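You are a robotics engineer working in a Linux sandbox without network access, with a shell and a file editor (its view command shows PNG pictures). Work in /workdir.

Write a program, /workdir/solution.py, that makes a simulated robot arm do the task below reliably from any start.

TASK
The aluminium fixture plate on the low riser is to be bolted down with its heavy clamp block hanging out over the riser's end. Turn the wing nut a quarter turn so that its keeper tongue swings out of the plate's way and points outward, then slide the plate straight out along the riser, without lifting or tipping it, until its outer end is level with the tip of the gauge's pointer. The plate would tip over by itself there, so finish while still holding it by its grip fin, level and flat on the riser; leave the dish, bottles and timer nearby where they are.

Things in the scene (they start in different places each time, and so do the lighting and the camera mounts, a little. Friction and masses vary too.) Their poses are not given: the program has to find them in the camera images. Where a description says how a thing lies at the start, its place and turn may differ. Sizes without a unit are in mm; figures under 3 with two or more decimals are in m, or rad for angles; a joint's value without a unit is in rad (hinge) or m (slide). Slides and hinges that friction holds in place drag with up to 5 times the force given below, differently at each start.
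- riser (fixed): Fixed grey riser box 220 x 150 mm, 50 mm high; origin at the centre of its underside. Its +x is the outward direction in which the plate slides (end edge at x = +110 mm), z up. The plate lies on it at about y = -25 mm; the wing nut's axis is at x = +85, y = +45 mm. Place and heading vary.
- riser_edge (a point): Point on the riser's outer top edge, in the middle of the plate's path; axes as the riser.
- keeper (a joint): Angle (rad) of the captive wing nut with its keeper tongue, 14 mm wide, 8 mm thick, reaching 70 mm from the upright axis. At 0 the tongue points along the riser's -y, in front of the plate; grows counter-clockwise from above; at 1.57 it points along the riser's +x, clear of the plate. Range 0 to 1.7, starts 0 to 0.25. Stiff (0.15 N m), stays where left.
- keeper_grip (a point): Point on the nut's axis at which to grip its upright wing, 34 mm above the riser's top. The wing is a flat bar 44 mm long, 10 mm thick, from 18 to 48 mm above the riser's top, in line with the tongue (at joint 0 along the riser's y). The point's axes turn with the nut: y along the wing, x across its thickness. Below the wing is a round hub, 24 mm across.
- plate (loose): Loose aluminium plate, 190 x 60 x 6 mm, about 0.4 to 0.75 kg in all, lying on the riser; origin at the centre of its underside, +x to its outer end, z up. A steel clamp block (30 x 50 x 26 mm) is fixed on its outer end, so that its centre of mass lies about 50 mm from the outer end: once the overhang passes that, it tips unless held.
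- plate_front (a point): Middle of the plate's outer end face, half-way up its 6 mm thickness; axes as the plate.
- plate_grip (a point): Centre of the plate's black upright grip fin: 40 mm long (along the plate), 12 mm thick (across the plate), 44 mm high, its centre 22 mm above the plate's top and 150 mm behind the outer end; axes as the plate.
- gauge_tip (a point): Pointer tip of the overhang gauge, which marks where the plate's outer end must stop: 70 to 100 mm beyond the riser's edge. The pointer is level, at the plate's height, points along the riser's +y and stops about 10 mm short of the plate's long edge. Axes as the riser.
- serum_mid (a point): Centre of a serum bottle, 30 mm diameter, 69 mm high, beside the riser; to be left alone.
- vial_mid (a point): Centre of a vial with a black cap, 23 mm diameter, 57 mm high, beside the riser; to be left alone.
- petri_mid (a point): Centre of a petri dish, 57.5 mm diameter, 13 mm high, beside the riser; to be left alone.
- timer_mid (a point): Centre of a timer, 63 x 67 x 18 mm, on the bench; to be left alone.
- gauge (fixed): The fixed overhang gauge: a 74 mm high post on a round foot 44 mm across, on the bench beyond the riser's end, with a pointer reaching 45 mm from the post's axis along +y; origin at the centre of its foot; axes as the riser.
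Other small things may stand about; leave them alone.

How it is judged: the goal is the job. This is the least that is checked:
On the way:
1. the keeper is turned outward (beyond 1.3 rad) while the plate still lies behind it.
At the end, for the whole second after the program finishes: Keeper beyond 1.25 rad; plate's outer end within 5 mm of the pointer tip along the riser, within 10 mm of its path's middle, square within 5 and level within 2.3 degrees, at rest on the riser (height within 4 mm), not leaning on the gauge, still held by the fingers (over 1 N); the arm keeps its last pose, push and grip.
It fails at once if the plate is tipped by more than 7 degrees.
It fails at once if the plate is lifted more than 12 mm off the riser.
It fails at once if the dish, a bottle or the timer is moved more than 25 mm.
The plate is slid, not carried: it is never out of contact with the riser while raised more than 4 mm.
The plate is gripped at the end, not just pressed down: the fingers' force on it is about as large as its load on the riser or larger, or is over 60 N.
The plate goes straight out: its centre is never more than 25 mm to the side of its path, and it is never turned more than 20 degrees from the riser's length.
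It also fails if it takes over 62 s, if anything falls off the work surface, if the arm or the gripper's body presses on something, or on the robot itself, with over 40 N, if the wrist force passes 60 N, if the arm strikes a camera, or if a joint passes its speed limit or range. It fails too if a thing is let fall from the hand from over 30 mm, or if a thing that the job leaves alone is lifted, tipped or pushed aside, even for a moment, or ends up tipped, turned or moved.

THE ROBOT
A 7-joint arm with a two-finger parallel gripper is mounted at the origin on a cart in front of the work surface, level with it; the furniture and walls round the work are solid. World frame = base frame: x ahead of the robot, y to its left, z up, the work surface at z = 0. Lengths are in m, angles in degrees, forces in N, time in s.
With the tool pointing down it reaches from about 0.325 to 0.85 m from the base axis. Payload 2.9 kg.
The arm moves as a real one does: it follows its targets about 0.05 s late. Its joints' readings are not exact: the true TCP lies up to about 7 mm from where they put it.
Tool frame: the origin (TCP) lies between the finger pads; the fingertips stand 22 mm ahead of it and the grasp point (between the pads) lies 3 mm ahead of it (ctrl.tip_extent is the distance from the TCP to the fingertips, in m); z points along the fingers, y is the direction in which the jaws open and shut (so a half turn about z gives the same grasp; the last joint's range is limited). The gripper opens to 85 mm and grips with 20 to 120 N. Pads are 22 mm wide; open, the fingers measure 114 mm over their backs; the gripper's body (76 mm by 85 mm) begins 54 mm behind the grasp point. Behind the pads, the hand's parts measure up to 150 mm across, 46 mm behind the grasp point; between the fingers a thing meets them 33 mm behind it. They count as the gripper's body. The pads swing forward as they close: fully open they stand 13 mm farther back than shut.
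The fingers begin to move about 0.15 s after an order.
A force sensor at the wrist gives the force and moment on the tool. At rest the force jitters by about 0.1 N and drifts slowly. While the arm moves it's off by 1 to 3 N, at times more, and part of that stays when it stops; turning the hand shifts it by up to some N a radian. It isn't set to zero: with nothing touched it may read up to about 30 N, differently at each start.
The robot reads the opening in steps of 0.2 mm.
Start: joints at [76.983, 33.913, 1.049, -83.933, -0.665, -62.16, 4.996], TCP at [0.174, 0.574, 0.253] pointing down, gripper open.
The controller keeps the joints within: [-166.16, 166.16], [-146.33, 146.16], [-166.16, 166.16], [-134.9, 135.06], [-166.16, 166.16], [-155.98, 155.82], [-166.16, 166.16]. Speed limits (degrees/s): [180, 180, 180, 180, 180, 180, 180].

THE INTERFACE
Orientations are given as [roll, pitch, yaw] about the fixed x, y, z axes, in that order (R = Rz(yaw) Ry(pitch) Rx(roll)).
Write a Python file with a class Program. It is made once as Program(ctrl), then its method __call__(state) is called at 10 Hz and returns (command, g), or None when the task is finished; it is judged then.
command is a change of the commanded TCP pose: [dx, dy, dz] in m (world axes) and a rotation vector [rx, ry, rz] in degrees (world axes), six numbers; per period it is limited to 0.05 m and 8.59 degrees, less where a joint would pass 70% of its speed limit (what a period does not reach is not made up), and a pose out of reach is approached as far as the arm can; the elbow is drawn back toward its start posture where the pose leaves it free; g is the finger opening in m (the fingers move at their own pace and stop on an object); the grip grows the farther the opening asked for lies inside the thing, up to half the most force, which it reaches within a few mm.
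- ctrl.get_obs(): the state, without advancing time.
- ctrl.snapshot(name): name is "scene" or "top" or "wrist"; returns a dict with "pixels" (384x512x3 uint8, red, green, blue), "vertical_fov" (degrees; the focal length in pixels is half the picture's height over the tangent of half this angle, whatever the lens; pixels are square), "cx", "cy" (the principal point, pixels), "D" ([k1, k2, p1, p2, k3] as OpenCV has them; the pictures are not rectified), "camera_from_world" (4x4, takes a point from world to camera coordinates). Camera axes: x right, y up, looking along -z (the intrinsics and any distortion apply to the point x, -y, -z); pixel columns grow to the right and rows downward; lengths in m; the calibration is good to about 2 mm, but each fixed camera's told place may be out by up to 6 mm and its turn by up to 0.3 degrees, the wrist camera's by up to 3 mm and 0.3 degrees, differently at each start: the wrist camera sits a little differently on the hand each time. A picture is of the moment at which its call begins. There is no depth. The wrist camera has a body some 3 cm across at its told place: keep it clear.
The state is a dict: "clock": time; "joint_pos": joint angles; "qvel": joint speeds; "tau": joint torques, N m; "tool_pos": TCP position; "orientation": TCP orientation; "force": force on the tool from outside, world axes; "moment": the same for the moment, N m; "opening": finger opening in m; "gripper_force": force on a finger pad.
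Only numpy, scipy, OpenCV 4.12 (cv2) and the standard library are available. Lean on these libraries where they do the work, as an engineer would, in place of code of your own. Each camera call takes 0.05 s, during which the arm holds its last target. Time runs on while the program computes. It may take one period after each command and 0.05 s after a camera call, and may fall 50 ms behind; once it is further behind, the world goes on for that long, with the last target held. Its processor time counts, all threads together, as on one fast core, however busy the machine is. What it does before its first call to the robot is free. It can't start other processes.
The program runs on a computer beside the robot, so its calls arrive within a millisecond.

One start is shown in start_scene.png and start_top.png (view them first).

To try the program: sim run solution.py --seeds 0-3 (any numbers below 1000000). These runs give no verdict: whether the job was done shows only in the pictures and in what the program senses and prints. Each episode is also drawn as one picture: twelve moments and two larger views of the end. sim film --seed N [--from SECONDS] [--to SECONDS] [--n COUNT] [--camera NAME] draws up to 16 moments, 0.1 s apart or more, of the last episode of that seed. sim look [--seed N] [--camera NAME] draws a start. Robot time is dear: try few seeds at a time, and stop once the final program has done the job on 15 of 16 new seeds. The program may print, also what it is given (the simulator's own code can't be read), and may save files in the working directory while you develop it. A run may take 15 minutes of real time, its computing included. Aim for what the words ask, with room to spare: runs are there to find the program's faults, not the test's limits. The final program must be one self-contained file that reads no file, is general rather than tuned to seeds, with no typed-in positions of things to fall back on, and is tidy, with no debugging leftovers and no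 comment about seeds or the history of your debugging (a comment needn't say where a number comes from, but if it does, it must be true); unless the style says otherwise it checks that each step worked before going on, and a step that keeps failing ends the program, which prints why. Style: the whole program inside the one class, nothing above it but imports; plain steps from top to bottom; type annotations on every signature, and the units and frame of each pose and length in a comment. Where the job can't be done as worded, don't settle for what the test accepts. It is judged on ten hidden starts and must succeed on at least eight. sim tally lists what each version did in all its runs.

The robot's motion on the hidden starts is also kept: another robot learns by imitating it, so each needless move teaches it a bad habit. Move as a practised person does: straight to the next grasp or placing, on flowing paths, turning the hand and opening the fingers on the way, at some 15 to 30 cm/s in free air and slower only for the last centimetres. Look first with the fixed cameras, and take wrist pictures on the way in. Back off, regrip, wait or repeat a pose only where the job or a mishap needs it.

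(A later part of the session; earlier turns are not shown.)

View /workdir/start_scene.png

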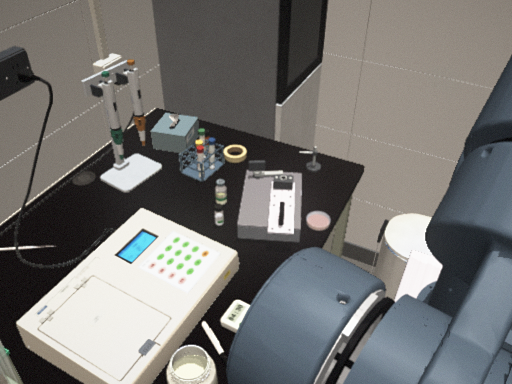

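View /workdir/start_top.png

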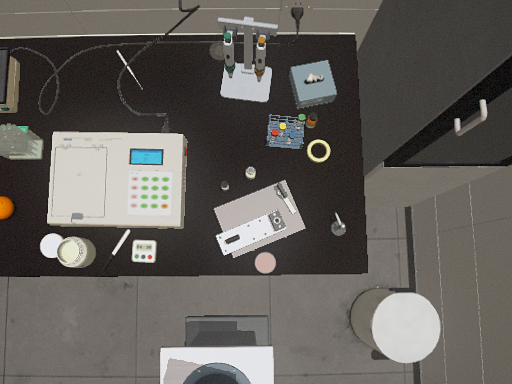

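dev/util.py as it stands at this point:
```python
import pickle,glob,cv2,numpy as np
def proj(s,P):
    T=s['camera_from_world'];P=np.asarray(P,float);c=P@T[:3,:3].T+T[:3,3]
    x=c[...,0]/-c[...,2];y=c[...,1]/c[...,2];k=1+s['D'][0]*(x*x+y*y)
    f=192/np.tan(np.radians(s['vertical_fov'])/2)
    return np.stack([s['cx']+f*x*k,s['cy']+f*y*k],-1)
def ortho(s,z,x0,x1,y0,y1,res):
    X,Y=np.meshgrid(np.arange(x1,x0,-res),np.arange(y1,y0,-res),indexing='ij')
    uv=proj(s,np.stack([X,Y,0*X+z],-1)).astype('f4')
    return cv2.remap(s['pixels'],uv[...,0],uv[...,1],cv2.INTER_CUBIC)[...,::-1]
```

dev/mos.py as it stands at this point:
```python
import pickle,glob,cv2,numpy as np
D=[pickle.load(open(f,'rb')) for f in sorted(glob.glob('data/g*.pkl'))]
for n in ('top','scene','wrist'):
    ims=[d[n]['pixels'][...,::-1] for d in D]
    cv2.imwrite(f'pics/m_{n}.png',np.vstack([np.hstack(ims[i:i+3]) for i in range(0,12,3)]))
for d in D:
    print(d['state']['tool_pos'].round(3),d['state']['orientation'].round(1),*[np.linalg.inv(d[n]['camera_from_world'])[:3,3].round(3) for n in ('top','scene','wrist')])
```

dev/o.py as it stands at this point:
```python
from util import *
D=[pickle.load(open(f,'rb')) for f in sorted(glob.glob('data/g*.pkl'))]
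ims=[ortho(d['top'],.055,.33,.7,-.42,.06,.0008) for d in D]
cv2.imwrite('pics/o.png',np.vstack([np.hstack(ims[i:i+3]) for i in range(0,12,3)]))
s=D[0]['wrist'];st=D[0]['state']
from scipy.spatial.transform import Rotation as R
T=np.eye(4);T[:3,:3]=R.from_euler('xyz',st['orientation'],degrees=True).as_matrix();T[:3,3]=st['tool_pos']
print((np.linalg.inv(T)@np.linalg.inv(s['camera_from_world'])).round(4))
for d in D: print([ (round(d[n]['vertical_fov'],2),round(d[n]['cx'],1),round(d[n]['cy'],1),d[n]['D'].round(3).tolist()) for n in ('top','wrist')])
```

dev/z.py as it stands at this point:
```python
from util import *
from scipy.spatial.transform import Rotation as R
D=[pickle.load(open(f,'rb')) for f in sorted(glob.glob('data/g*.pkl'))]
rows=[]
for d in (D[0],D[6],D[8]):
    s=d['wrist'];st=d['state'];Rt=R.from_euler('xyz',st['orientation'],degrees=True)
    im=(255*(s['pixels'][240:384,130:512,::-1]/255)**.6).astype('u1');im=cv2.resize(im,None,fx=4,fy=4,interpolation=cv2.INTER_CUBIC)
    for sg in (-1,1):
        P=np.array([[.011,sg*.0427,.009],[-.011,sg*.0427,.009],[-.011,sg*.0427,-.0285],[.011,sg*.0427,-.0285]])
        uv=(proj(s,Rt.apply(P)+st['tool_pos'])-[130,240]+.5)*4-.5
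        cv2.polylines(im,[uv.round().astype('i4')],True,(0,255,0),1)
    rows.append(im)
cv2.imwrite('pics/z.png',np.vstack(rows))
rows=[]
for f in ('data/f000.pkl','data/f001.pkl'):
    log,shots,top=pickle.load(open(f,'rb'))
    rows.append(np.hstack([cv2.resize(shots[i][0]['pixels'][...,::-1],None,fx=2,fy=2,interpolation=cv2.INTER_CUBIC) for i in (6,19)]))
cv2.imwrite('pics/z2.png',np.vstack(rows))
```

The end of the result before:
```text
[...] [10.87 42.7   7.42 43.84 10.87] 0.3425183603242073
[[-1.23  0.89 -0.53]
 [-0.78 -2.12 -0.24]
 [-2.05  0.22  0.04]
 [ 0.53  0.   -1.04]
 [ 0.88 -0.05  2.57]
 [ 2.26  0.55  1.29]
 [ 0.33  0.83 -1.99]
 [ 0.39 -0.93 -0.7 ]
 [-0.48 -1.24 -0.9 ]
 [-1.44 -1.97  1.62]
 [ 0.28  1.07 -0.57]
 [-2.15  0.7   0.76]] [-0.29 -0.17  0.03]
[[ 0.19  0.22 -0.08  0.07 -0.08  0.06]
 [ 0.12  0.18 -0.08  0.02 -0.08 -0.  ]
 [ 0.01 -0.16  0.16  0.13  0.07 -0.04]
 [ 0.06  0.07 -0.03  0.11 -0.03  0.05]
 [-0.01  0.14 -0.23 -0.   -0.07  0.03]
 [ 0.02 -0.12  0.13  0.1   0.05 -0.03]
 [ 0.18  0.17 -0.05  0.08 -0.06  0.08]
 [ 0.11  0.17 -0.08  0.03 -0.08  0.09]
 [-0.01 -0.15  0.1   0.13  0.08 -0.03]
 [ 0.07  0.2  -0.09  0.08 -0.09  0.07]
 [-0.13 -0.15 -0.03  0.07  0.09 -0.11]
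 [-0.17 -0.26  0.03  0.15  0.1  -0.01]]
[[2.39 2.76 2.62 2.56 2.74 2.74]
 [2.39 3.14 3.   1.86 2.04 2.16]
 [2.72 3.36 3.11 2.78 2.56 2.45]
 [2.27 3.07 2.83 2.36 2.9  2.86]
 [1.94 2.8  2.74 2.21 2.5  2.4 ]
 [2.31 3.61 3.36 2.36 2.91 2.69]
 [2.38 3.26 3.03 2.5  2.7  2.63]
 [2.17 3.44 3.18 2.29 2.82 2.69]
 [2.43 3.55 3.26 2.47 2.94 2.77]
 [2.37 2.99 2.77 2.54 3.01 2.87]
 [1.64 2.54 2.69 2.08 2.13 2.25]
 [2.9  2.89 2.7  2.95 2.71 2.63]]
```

```bash
cd /workdir; cat > solution.py <<'E'
from collections.abc import Callable, Iterator

import cv2
import numpy as np
from scipy.optimize import least_squares
from scipy.spatial.transform import Rotation


class Program:
    """Turn the keeper outward, then slide the plate out to the gauge and hold it there.

    Lengths are in m, angles in rad, forces in N and times in s unless a comment says otherwise.
    A pose is [x, y, z, yaw], in the world frame unless a comment says otherwise; the hand always
    points straight down. A layout is the riser's pose (world frame), then the plate's x, y and
    yaw (riser frame), then the keeper's angle.
    """

    Command = tuple[np.ndarray, float]  # TCP change (m, degrees; world axes), finger opening (m)

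    PLATE_X, PLATE_Y, PLATE_YAW, KEEPER = 4, 5, 6, 7  # places in a layout

    # The fixture (m).
    RISER_TOP = 0.050  # riser frame, z
    PLATE_TOP = 0.056  # riser frame, z
    NUT_X, NUT_Y = 0.085, 0.045  # riser frame, the nut's axis
    PATH_Y = -0.025  # riser frame, middle of the plate's path
    FIN_X, BLOCK_X, FRONT_X = -0.055, 0.078, 0.095  # plate frame: fin, clamp block, outer end
    WING_THICKNESS, FIN_THICKNESS = 0.010, 0.012

    # The robot.
    PERIOD = 0.1
    START = (0.174, 0.574, 0.253)  # m, world frame: the TCP target that the arm starts with
    OPEN = 0.042  # m, finger opening between grips
    WING_GRIP_Z = 0.098  # m, riser frame: TCP height that keeps the fingertips above the hub
    FIN_GRIP_Z = 0.088  # m, riser frame: TCP height that keeps them above the plate

    def __init__(self, ctrl: object) -> None:
        self.ctrl = ctrl
        self.steps = self.job()
        self.state: dict = {}
        self.aim = np.zeros(4)  # pose that the TCP should have
        self.sent = np.zeros(4)  # pose last commanded
        self.trim = np.zeros(3)  # m, world axes: added to the aim against the joints' friction
        self.stride = np.zeros(3)  # m, world axes: the aim's last change
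        self.layout = np.zeros(8)  # the fixture as the hand last saw it
        self.mount_error = np.zeros(3)  # m, wrist camera's axes

    def __call__(self, state: dict) -> Command | None:
        self.state = state
        try:
            return next(self.steps, None)
        except RuntimeError as problem:
            print(f"Stopped: {problem}")
            return None

    #JOB

    # ---------------------------------------------------------------- seeing

    def find_fixture(self, shot: dict) -> np.ndarray:
        """Search a top picture for the riser with the plate on it, and return the layout."""
        cell, half = 0.005, 32  # m per map cell; the template's half size in cells
        x, y = np.meshgrid(np.arange(0.15, 1.0, cell), np.arange(-0.7, 0.7, cell), indexing="ij")
        grid = np.stack([x, y, np.full_like(x, self.PLATE_TOP)], -1)  # m, world frame
        bench = self.sample(self.shade(shot) ** 2, self.project(shot, grid))
        patch = (np.mgrid[-half:half + 1, -half:half + 1, 0:1][..., 0] * cell).transpose(1, 2, 0)
        plate_x = -0.035  # m, riser frame: roughly where the plate lies behind the keeper
        # Centre and size (m, riser frame) and brightness of surround, riser, plate, fin, block.
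        parts = [((0, 0), (0.26, 0.18), 0.0), ((0, 0), (0.22, 0.15), 0.65),
                 ((plate_x, self.PATH_Y), (0.19, 0.06), 1.0),
                 ((plate_x + self.FIN_X, self.PATH_Y), (0.04, 0.012), 0.1),
                 ((plate_x + self.BLOCK_X, self.PATH_Y), (0.03, 0.05), 0.5)]
        best, pose = 0.0, np.zeros(4)
        for heading in np.radians(np.arange(-180, 180, 6)):
            local = self.place(patch, (0, 0, 0, -heading))[..., :2]
            template = np.full(local.shape[:2], -1, np.float32)
            for centre, size, brightness in parts:
                template[(2 * abs(local - centre) < size).all(-1)] = brightness
            scores = cv2.matchTemplate(bench, template, cv2.TM_CCOEFF_NORMED,
                                       mask=(template >= 0).astype(np.float32))
            _, score, _, (column, row) = cv2.minMaxLoc(np.nan_to_num(scores, posinf=0, neginf=0))
            if score > best:
                best, pose = score, np.r_[grid[row + half, column + half, :2], 0, heading]
        if best < 0.7:
            raise RuntimeError("the riser is not to be seen in the top picture")
        layout = np.r_[pose, plate_x, self.PATH_Y, 0, 0.125]
        spread = np.array([0.01, 0.01, 0.001, 0.1, 0.01, 0.005, 0.05, 0.1])
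        layout, seen = self.fit_layout(shot, layout, spread, search=2)
        if seen < 0.5:
            raise RuntimeError("the fixture's edges do not match the top picture")
        layout[self.KEEPER] = self.find_keeper(shot, layout)
        return layout

    def find_keeper(self, shot: dict, layout: np.ndarray) -> float:
        """Return the keeper angle whose outline fits the picture best."""
        shade = self.shade(shot)
        angles = np.arange(-0.04, 1.75, 0.02)
        scores = []
        for angle in angles:
            trial = np.r_[layout[:self.KEEPER], angle]
            edges = self.assemble(trial, self.outlines(shot, trial))[2]
            pixels, normals = self.edge_pixels(shot, edges)
            scores.append(self.contrast(shade, pixels[None], normals).clip(-2, 2).mean())
        return float(angles[np.argmax(scores)])

    def find_pointer(self, shot: dict, layout: np.ndarray) -> float:
        """Return the x of the gauge's pointer (m, riser frame): a bright bar on the dark bench."""
        xs = np.arange(0.160, 0.230, 0.0005)
        x, y = np.meshgrid(xs, np.linspace(-0.083, -0.071, 7))
        strip = self.place(np.stack([x, y, np.full_like(x, 0.053)], -1), layout[:4])
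        profile = self.sample(self.shade(shot), self.project(shot, strip)).mean(0)
        profile -= np.median(profile)
        if profile.max() < 2:
            raise RuntimeError("the gauge's pointer is not to be seen in the top picture")
        weights = (profile - profile.max() / 3).clip(0) * (abs(xs - xs[profile.argmax()]) < 0.008)
        return float(np.average(xs, weights=weights))

    def calibrate_wrist_camera(self) -> None:
        """Measure how the wrist camera sits from the black faces of the fully open pads."""
        shot = self.ctrl.snapshot("wrist")
        tool = Rotation.from_euler("xyz", self.state["orientation"], degrees=True).as_matrix()
        edges = []
        for side in (-1, 1):  # m, tool frame: each face's near edge, tip and far edge
            for ends in ([(0.0109, 0.0438, -0.022), (0.0109, 0.0438, 0.004)],
                         [(0.008, 0.0427, 0.0074), (-0.008, 0.0427, 0.0074)],
                         [(-0.0109, 0.0427, 0.004), (-0.0109, 0.0427, -0.015)]):
                edges.append(self.edge(*(np.array(ends) * [1, side, 1])[::-side], spacing=0.002))
        pads = np.concatenate(edges) @ tool.T + self.state["tool_pos"]

        def shifted(shift: np.ndarray) -> np.ndarray:
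            return pads + shift

        shift, seen = self.fit(shot, shifted, np.zeros(3), np.full(3, 0.003), search=10)
        if seen > 0.6:
            self.mount_error = shot["camera_from_world"][:3, :3] @ shift
        else:
            print("The pads are hard to see: going on with the wrist camera's told place.")

    def look_from_wrist(self) -> bool:
        """Update the layout from a wrist picture; return whether the picture matched it."""
        shot = self.ctrl.snapshot("wrist")
        shot["camera_from_world"][:3, 3] += self.mount_error
        spread = np.array([0.01, 0.01, 0.005, 0.02, 0.002, 0.002, 0.02, 0.05])
        layout, seen = self.fit_layout(shot, self.layout, spread, search=20)
        if seen > 0.4:
            self.layout = layout
        return seen > 0.4

    def fit_layout(self, shot: dict, layout: np.ndarray, spread: np.ndarray,
                   search: int) -> tuple[np.ndarray, float]:
        """Fit the fixture's outlines to a picture; arguments and result as for fit."""
        outlines = self.outlines(shot, layout)

        def edges(trial: np.ndarray) -> np.ndarray:
            return np.concatenate(self.assemble(trial, outlines))

        return self.fit(shot, edges, layout, spread, search)

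    def fit(self, shot: dict, model: Callable[[np.ndarray], np.ndarray], guess: np.ndarray,
            spread: np.ndarray, search: int) -> tuple[np.ndarray, float]:
        """Fit the edges (world frame) that model makes of some values to a picture's edges.

        spread is how far each value may be from its guess, search how many pixels the whole may
        be off. Returns the values and the share of the edges in view that were found.
        """
        shade = self.shade(shot)
        pixels, normals = self.edge_pixels(shot, model(guess))
        shifts = np.mgrid[-search:search + 1:2, -search:search + 1:2].reshape(2, -1).T
        scores = self.contrast(shade, pixels + shifts[:, None], normals).clip(0, 2).sum(1)
        pixels = pixels + shifts[scores.argmax()]
        values = guess
        for reach in (4, 3, 2):  # pixels to either side of each edge
            in_view = ((pixels > 5) & (pixels < np.array(shade.shape[::-1]) - 5)).all(1)
            offsets = np.arange(-reach, reach + 0.1, 0.25)
            contrast = self.contrast(shade, pixels + offsets[:, None, None] * normals, normals)
            peak = offsets[contrast.argmax(0)]
            found = in_view & (contrast.max(0) > 0.5) & (abs(peak) < reach)
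            targets = pixels + peak[:, None] * normals

            def misfit(step: np.ndarray) -> np.ndarray:
                moved = self.project(shot, model(guess + step * spread)[found, 0])
                return np.r_[((moved - targets[found]) * normals[found]).sum(1), step]

            result = least_squares(misfit, (values - guess) / spread, loss="cauchy",
                                   f_scale=reach / 4, ftol=1e-3, max_nfev=8)
            values = guess + result.x * spread
            pixels, normals = self.edge_pixels(shot, model(values))
        return values, float((abs(result.fun[:-len(guess)]) < 1).sum() / max(in_view.sum(), 30))

    def outlines(self, shot: dict, layout: np.ndarray) -> list[np.ndarray]:
        """Return the edges of riser, plate and keeper, each in its own frame, as shot sees them."""
        eye = np.linalg.inv(shot["camera_from_world"])[:3, 3]  # m, world frame
        eyes = [self.place(eye - pose[:3], (0, 0, 0, -pose[3])) for pose in self.poses(layout)]
        riser = self.box(eyes[0], (0, 0), (0.220, 0.150), (self.RISER_TOP,) * 2, dark=False)
        plate = (self.box(eyes[1], (0, 0), (0.190, 0.060), (self.PLATE_TOP,) * 2, dark=False)
                 + self.box(eyes[1], (self.FIN_X, 0), (0.040, 0.012), (0.056, 0.100), dark=True)
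                 + self.box(eyes[1], (self.BLOCK_X, 0), (0.030, 0.050), (0.056, 0.082), dark=True))
        tongue = self.box(eyes[2], (0, -0.048), (0.014, 0.044), (0.059, 0.059), dark=False)
        wing = self.box(eyes[2], (0, 0), (0.010, 0.044), (0.068, 0.098), dark=True)
        return [np.concatenate(part) for part in (riser, plate, tongue[1::2] + wing[1::2])]

    def assemble(self, layout: np.ndarray, outlines: list[np.ndarray]) -> list[np.ndarray]:
        """Put the outlines of riser, plate and keeper into the world frame."""
        return [self.place(part, pose) for part, pose in zip(outlines, self.poses(layout))]

    def poses(self, layout: np.ndarray) -> list[np.ndarray]:
        """Return the poses of riser, plate and keeper, all with the origin at bench height."""
        riser = layout[:4]
        plate = self.place((layout[self.PLATE_X], layout[self.PLATE_Y], 0), riser)
        nut = self.place((self.NUT_X, self.NUT_Y, 0), riser)
        return [riser, np.append(plate, riser[3] + layout[self.PLATE_YAW]),
                np.append(nut, riser[3] + layout[self.KEEPER])]

    def box(self, eye: np.ndarray, centre: tuple, size: tuple, heights: tuple,
            dark: bool) -> list[np.ndarray]:
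        """Return an upright box's outline on its -y, +x, +y and -x sides (m, all in one frame).

        A side that faces the eye is outlined at the lower of the heights, any other at the upper.
        """
        corners = np.array([(-1, -1), (1, -1), (1, 1), (-1, 1)]) * size / 2 + centre
        sides = []
        for start, end, outward in zip(corners, np.roll(corners, -1, 0),
                                       ((0, -1), (1, 0), (0, 1), (-1, 0))):
            z = heights[0] if (eye[:2] - start) @ outward > 0 else heights[1]
            ends = (end, start) if dark else (start, end)
            sides.append(self.edge(np.append(ends[0], z), np.append(ends[1], z), spacing=0.004))
        return sides

    @staticmethod
    def edge(start: np.ndarray, end: np.ndarray, spacing: float) -> np.ndarray:
        """Return short steps (n x 2 x 3, m) along an edge that has its brighter side to the left."""
        count = round(np.linalg.norm(end - start) / spacing)
        shares = np.arange(1, count)[:, None] / count + [0, 0.01]
        return start + shares[..., None] * (end - start)

    def edge_pixels(self, shot: dict, edges: np.ndarray) -> tuple[np.ndarray, np.ndarray]:
        """Return the edges' pixels and their unit normals towards the brighter side."""
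        pixels = self.project(shot, edges)
        along = pixels[:, 1] - pixels[:, 0]
        return pixels[:, 0], along[:, ::-1] * [1, -1] / np.linalg.norm(along, axis=1)[:, None]

    def contrast(self, shade: np.ndarray, pixels: np.ndarray, normals: np.ndarray) -> np.ndarray:
        """Return the rise in shade along the normals at each of the pixels."""
        return self.sample(shade, pixels + normals) - self.sample(shade, pixels - normals)

    @staticmethod
    def shade(shot: dict) -> np.ndarray:
        """Return the square root of the grey level, in which edges in shadow still stand out."""
        grey = cv2.cvtColor(shot["pixels"], cv2.COLOR_RGB2GRAY).astype(np.float32)
        return np.sqrt(cv2.GaussianBlur(grey, (0, 0), 0.6))

    @staticmethod
    def sample(image: np.ndarray, pixels: np.ndarray) -> np.ndarray:
        return cv2.remap(image, pixels.astype(np.float32), None, cv2.INTER_LINEAR,
                         borderMode=cv2.BORDER_REPLICATE)

    @staticmethod
    def project(shot: dict, points: np.ndarray) -> np.ndarray:
        """Return the pixels (column, row) of points (m, world frame); the lenses bend radially."""
        view = shot["camera_from_world"]
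        local = points @ view[:3, :3].T + view[:3, 3]
        ray = local[..., :2] / local[..., 2:] * [-1, 1]
        r2 = (ray ** 2).sum(-1, keepdims=True)
        k1, k2, _, _, k3 = shot["D"]
        focal = len(shot["pixels"]) / 2 / np.tan(np.radians(shot["vertical_fov"]) / 2)
        return focal * ray * (1 + r2 * (k1 + r2 * (k2 + r2 * k3))) + [shot["cx"], shot["cy"]]

    @staticmethod
    def place(points: np.ndarray | tuple, pose: np.ndarray | tuple) -> np.ndarray:
        """Take points (m) from the frame that has the given pose to the frame it is given in."""
        cos, sin = np.cos(pose[3]), np.sin(pose[3])
        return np.asarray(points) @ np.array([[cos, sin, 0], [-sin, cos, 0], [0, 0, 1]]) + pose[:3]
E
cat > dev/t1.py <<'E'
from util import *
import sys,time,copy;sys.path.insert(0,'.')
from solution import Program
np.set_printoptions(suppress=True,precision=1,linewidth=200)
cv2.setNumThreads(1)
class C:
    def snapshot(s,n): return copy.deepcopy(s.d[n])
class P(Program):
    def job(s): yield
    def fit(s,*a,**k):
        t=time.process_time();r=super().fit(*a,**k);s.seen=round(r[1],2);s.dt=round(time.process_time()-t,3);s.last=a[0];return r
U=np.array([1e3,1e3,1e3,57.3,1e3,1e3,57.3,57.3])
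def draw(p,shot,L,crop=None,k=2):
    im=cv2.resize(shot['pixels'][...,::-1],None,fx=k,fy=k,interpolation=cv2.INTER_CUBIC)
    uv=(p.project(shot,np.concatenate(p.assemble(L,p.outlines(shot,L)))[:,0])+.5)*k-.5
    for u in uv: cv2.circle(im,tuple((u*8).round().astype(int).tolist()),8,(0,0,255),-1,cv2.LINE_AA,3)
    if crop:
        c=(p.project(shot,p.place((.05,-.02,.05),L[:4]))*k).astype(int);im=im[c[1]-crop[1]:c[1]+crop[1],c[0]-crop[0]:c[0]+crop[0]]
    return im
if __name__=='__main__':
  D=[pickle.load(open(f,'rb')) for f in sorted(glob.glob('data/g*.pkl'))]
  ims=[]
  for d in D:
    c=C();c.d=d;p=P(c);p.state=d['state'];p.calibrate_wrist_camera();s0=p.seen
    t=time.process_time();L=p.find_fixture(d['top']);print(p.mount_error*1e3,s0,L*U,p.seen,round(p.find_pointer(d['top'],L)*1e3,1),round(time.process_time()-t,2))
    ims.append(draw(p,d['top'],L,(300,220),4))
  cv2.imwrite('pics/o.png',np.vstack([np.hstack(ims[i:i+3]) for i in range(0,12,3)]))
  ims=[]
  for k in (0,1):
    log,shots,top=pickle.load(open(f'data/f00{k}.pkl','rb'))
    c=C();c.d=D[k];p=P(c);p.state=D[k]['state'];p.calibrate_wrist_camera();L=p.find_fixture(top);print('top',L*U)
    for i,(s,st) in enumerate(shots[:-2]):
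        p.layout=L.copy();c.d={'wrist':s};p.look_from_wrist();print(i,p.layout*U,p.seen,p.dt,round(p.find_keeper(p.last,p.layout)*57.3))
        if i in (4,7,15):ims.append(draw(p,p.last,p.layout))
  cv2.imwrite('pics/z.png',np.hstack([np.vstack(ims[:3]),np.vstack(ims[3:])]))
E
python3 dev/t1.py
```

View /workdir/pics/o.png

View /workdir/pics/z.png

```text
[ 0.9 -1.3  0.2] 1.0 [ 523.4 -119.1   15.1  -95.4  -30.1  -23.4    0.2   10.3] 0.9 206.2 0.49
[-2.1 -0.8 -0. ] 1.0 [ 580.2 -111.7    5.7  -68.6  -40.   -22.4   -0.1    4.6] 0.89 180.0 0.48
[ 0.2 -1.9 -0.7] 1.0 [543.3 -72.8  10.5 -93.1 -34.5 -26.1  -0.9   8. ] 0.87 198.3 0.49
[-0.   0.2  1.2] 1.0 [ 505.2 -125.7    9.1  -78.9  -40.2  -24.5    0.9    2.3] 0.89 182.8 0.49
[-0.1  1.7 -2.2] 1.0 [ 542.7 -136.6    0.1  -93.6  -41.   -22.3    1.6    9.2] 0.89 195.8 0.49
[ 0.5  2.5 -0.5] 1.0 [555.2 -83.    0.2 -87.6 -41.3 -24.7  -2.1   1.1] 0.86 209.4 0.45
[ 0.8 -0.2  2. ] 1.0 [527.5 -68.4   5.8 -84.7 -36.7 -23.3   0.8  16. ] 0.86 182.9 0.46
[-0.9  0.2  0.7] 1.0 [589.3 -66.1  10.4 -88.9 -31.6 -26.9   1.2   4.6] 0.89 192.8 0.47
[-1.3 -0.7  0.7] 1.0 [ 564.4 -116.7    9.9  -73.2  -40.6  -24.7   -1.8   13.8] 0.88 193.3 0.45
[-2.  -0.8 -2.2] 1.0 [ 523.7 -163.8    5.7  -91.6  -44.7  -22.8   -0.3    8. ] 0.88 208.1 0.44
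[1.  0.2 0.7] 1.0 [563.6 -79.6   9.  -73.5 -31.3 -22.   -2.2  12.6] 0.88 192.3 0.45
[ 0.6 -1.8 -1.2] 1.0 [ 546.7 -134.    12.9  -94.8  -30.1  -26.3    1.9    1.1] 0.89 196.6 0.48
top [ 523.4 -119.1   15.1  -95.4  -30.1  -23.4    0.2   10.3]
0 [ 519.2 -124.6   -1.   -95.2  -33.   -24.1    0.    11.7] 0.73 0.029 11
1 [ 518.5 -118.7    6.6  -95.3  -29.   -22.1   -0.1   12. ] 0.55 0.024 11
2 [ 518.5 -124.    -1.4  -95.4  -30.7  -23.8    0.4    9.5] 0.72 0.023 11
3 [ 521.5 -121.8    3.9  -95.2  -31.7  -24.6    0.4   10.6] 0.62 0.029 11
4 [ 524.8 -121.1    8.2  -95.2  -30.6  -25.2    0.1   11.1] 0.51 0.025 11
5 [ 526.7 -121.1    9.8  -95.2  -30.5  -25.     0.2   11.4] 0.47 0.025 11
6 [ 527.2 -121.3    9.1  -95.2  -28.4  -24.9    0.2   11.5] 0.44 0.028 11
7 [ 523.4 -119.1   15.1  -95.4  -30.1  -23.4    0.2   10.3] 0.38 0.024 14
8 [ 523.4 -119.1   15.1  -95.4  -30.1  -23.4    0.2   10.3] 0.37 0.023 14
9 [ 523.4 -119.1   15.1  -95.4  -30.1  -23.4    0.2   10.3] 0.31 0.027 14
10 [ 523.4 -119.1   15.1  -95.4  -30.1  -23.4    0.2   10.3] 0.4 0.024 15
11 [ 527.6 -115.9   13.5  -95.3  -29.2  -25.4    0.3   10.3] 0.45 0.024 10
12 [ 532.1 -112.    21.8  -95.3  -28.1  -26.     0.2    9.8] 0.46 0.03 10
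13 [ 523.4 -119.1   15.1  -95.4  -30.1  -23.4    0.2   10.3] 0.37 0.025 7
14 [ 523.4 -119.1   15.1  -95.4  -30.1  -23.4    0.2   10.3] 0.3 0.024 -2
15 [ 523.4 -119.1   15.1  -95.4  -30.1  -23.4    0.2   10.3] 0.27 0.019 74
16 [ 523.4 -119.1   15.1  -95.4  -30.1  -23.4    0.2   10.3] 0.27 0.023 92
17 [ 523.4 -119.1   15.1  -95.4  -30.1  -23.4    0.2   10.3] 0.3 0.019 96
18 [ 523.4 -119.1   15.1  -95.4  -30.1  -23.4    0.2   10.3] 0.22 0.025 3
top [ 580.2 -111.7    5.7  -68.6  -40.   -22.4   -0.1    4.6]
0 [ 583.6 -124.1   -0.6  -68.6  -40.1  -22.8    0.1    4.4] 0.68 0.022 5
1 [ 583.3 -124.4   -1.8  -68.6  -39.9  -23.1    0.     3.9] 0.71 0.026 5
2 [ 583.2 -124.    -2.   -68.6  -39.5  -23.1    0.     3.9] 0.72 0.022 5
3 [ 582.5 -123.9   -3.3  -68.6  -39.7  -22.7   -0.1    4.4] 0.71 0.022 5
4 [ 582.4 -123.7   -4.   -68.7  -40.5  -22.5    0.     4.2] 0.68 0.022 5
5 [ 587.7 -118.4    6.8  -68.5  -37.3  -24.3   -0.6    5.9] 0.53 0.023 6
6 [ 582.4 -123.2   -4.1  -68.5  -39.6  -22.1   -0.2    4.4] 0.62 0.023 5
7 [ 580.2 -111.7    5.7  -68.6  -40.   -22.4   -0.1    4.6] 0.39 0.022 54
8 [ 580.2 -111.7    5.7  -68.6  -40.   -22.4   -0.1    4.6] 0.39 0.024 54
9 [ 580.2 -111.7    5.7  -68.6  -40.   -22.4   -0.1    4.6] 0.38 0.023 53
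10 [ 580.2 -111.7    5.7  -68.6  -40.   -22.4   -0.1    4.6] 0.36 0.024 18
11 [ 581.7 -126.8  -11.3  -68.7  -42.6  -22.2    0.7    3.5] 0.57 0.025 3
12 [ 582.6 -125.2   -8.1  -68.7  -41.7  -22.3    0.7    3.6] 0.63 0.027 3
13 [ 580.2 -111.7    5.7  -68.6  -40.   -22.4   -0.1    4.6] 0.36 0.021 63
14 [ 580.2 -111.7    5.7  -68.6  -40.   -22.4   -0.1    4.6] 0.3 0.019 8
15 [ 574.4 -100.5   -4.6  -68.5  -38.2  -22.8    0.1    5.1] 0.43 0.023 5
16 [ 574.7 -101.    -4.5  -68.5  -39.8  -22.9    0.     4.6] 0.42 0.023 92
17 [ 574.9 -100.9   -4.8  -68.2  -37.2  -23.    -0.1    4.6] 0.43 0.026 89
18 [ 580.2 -111.7    5.7  -68.6  -40.   -22.4   -0.1    4.6] 0.38 0.02 8
```

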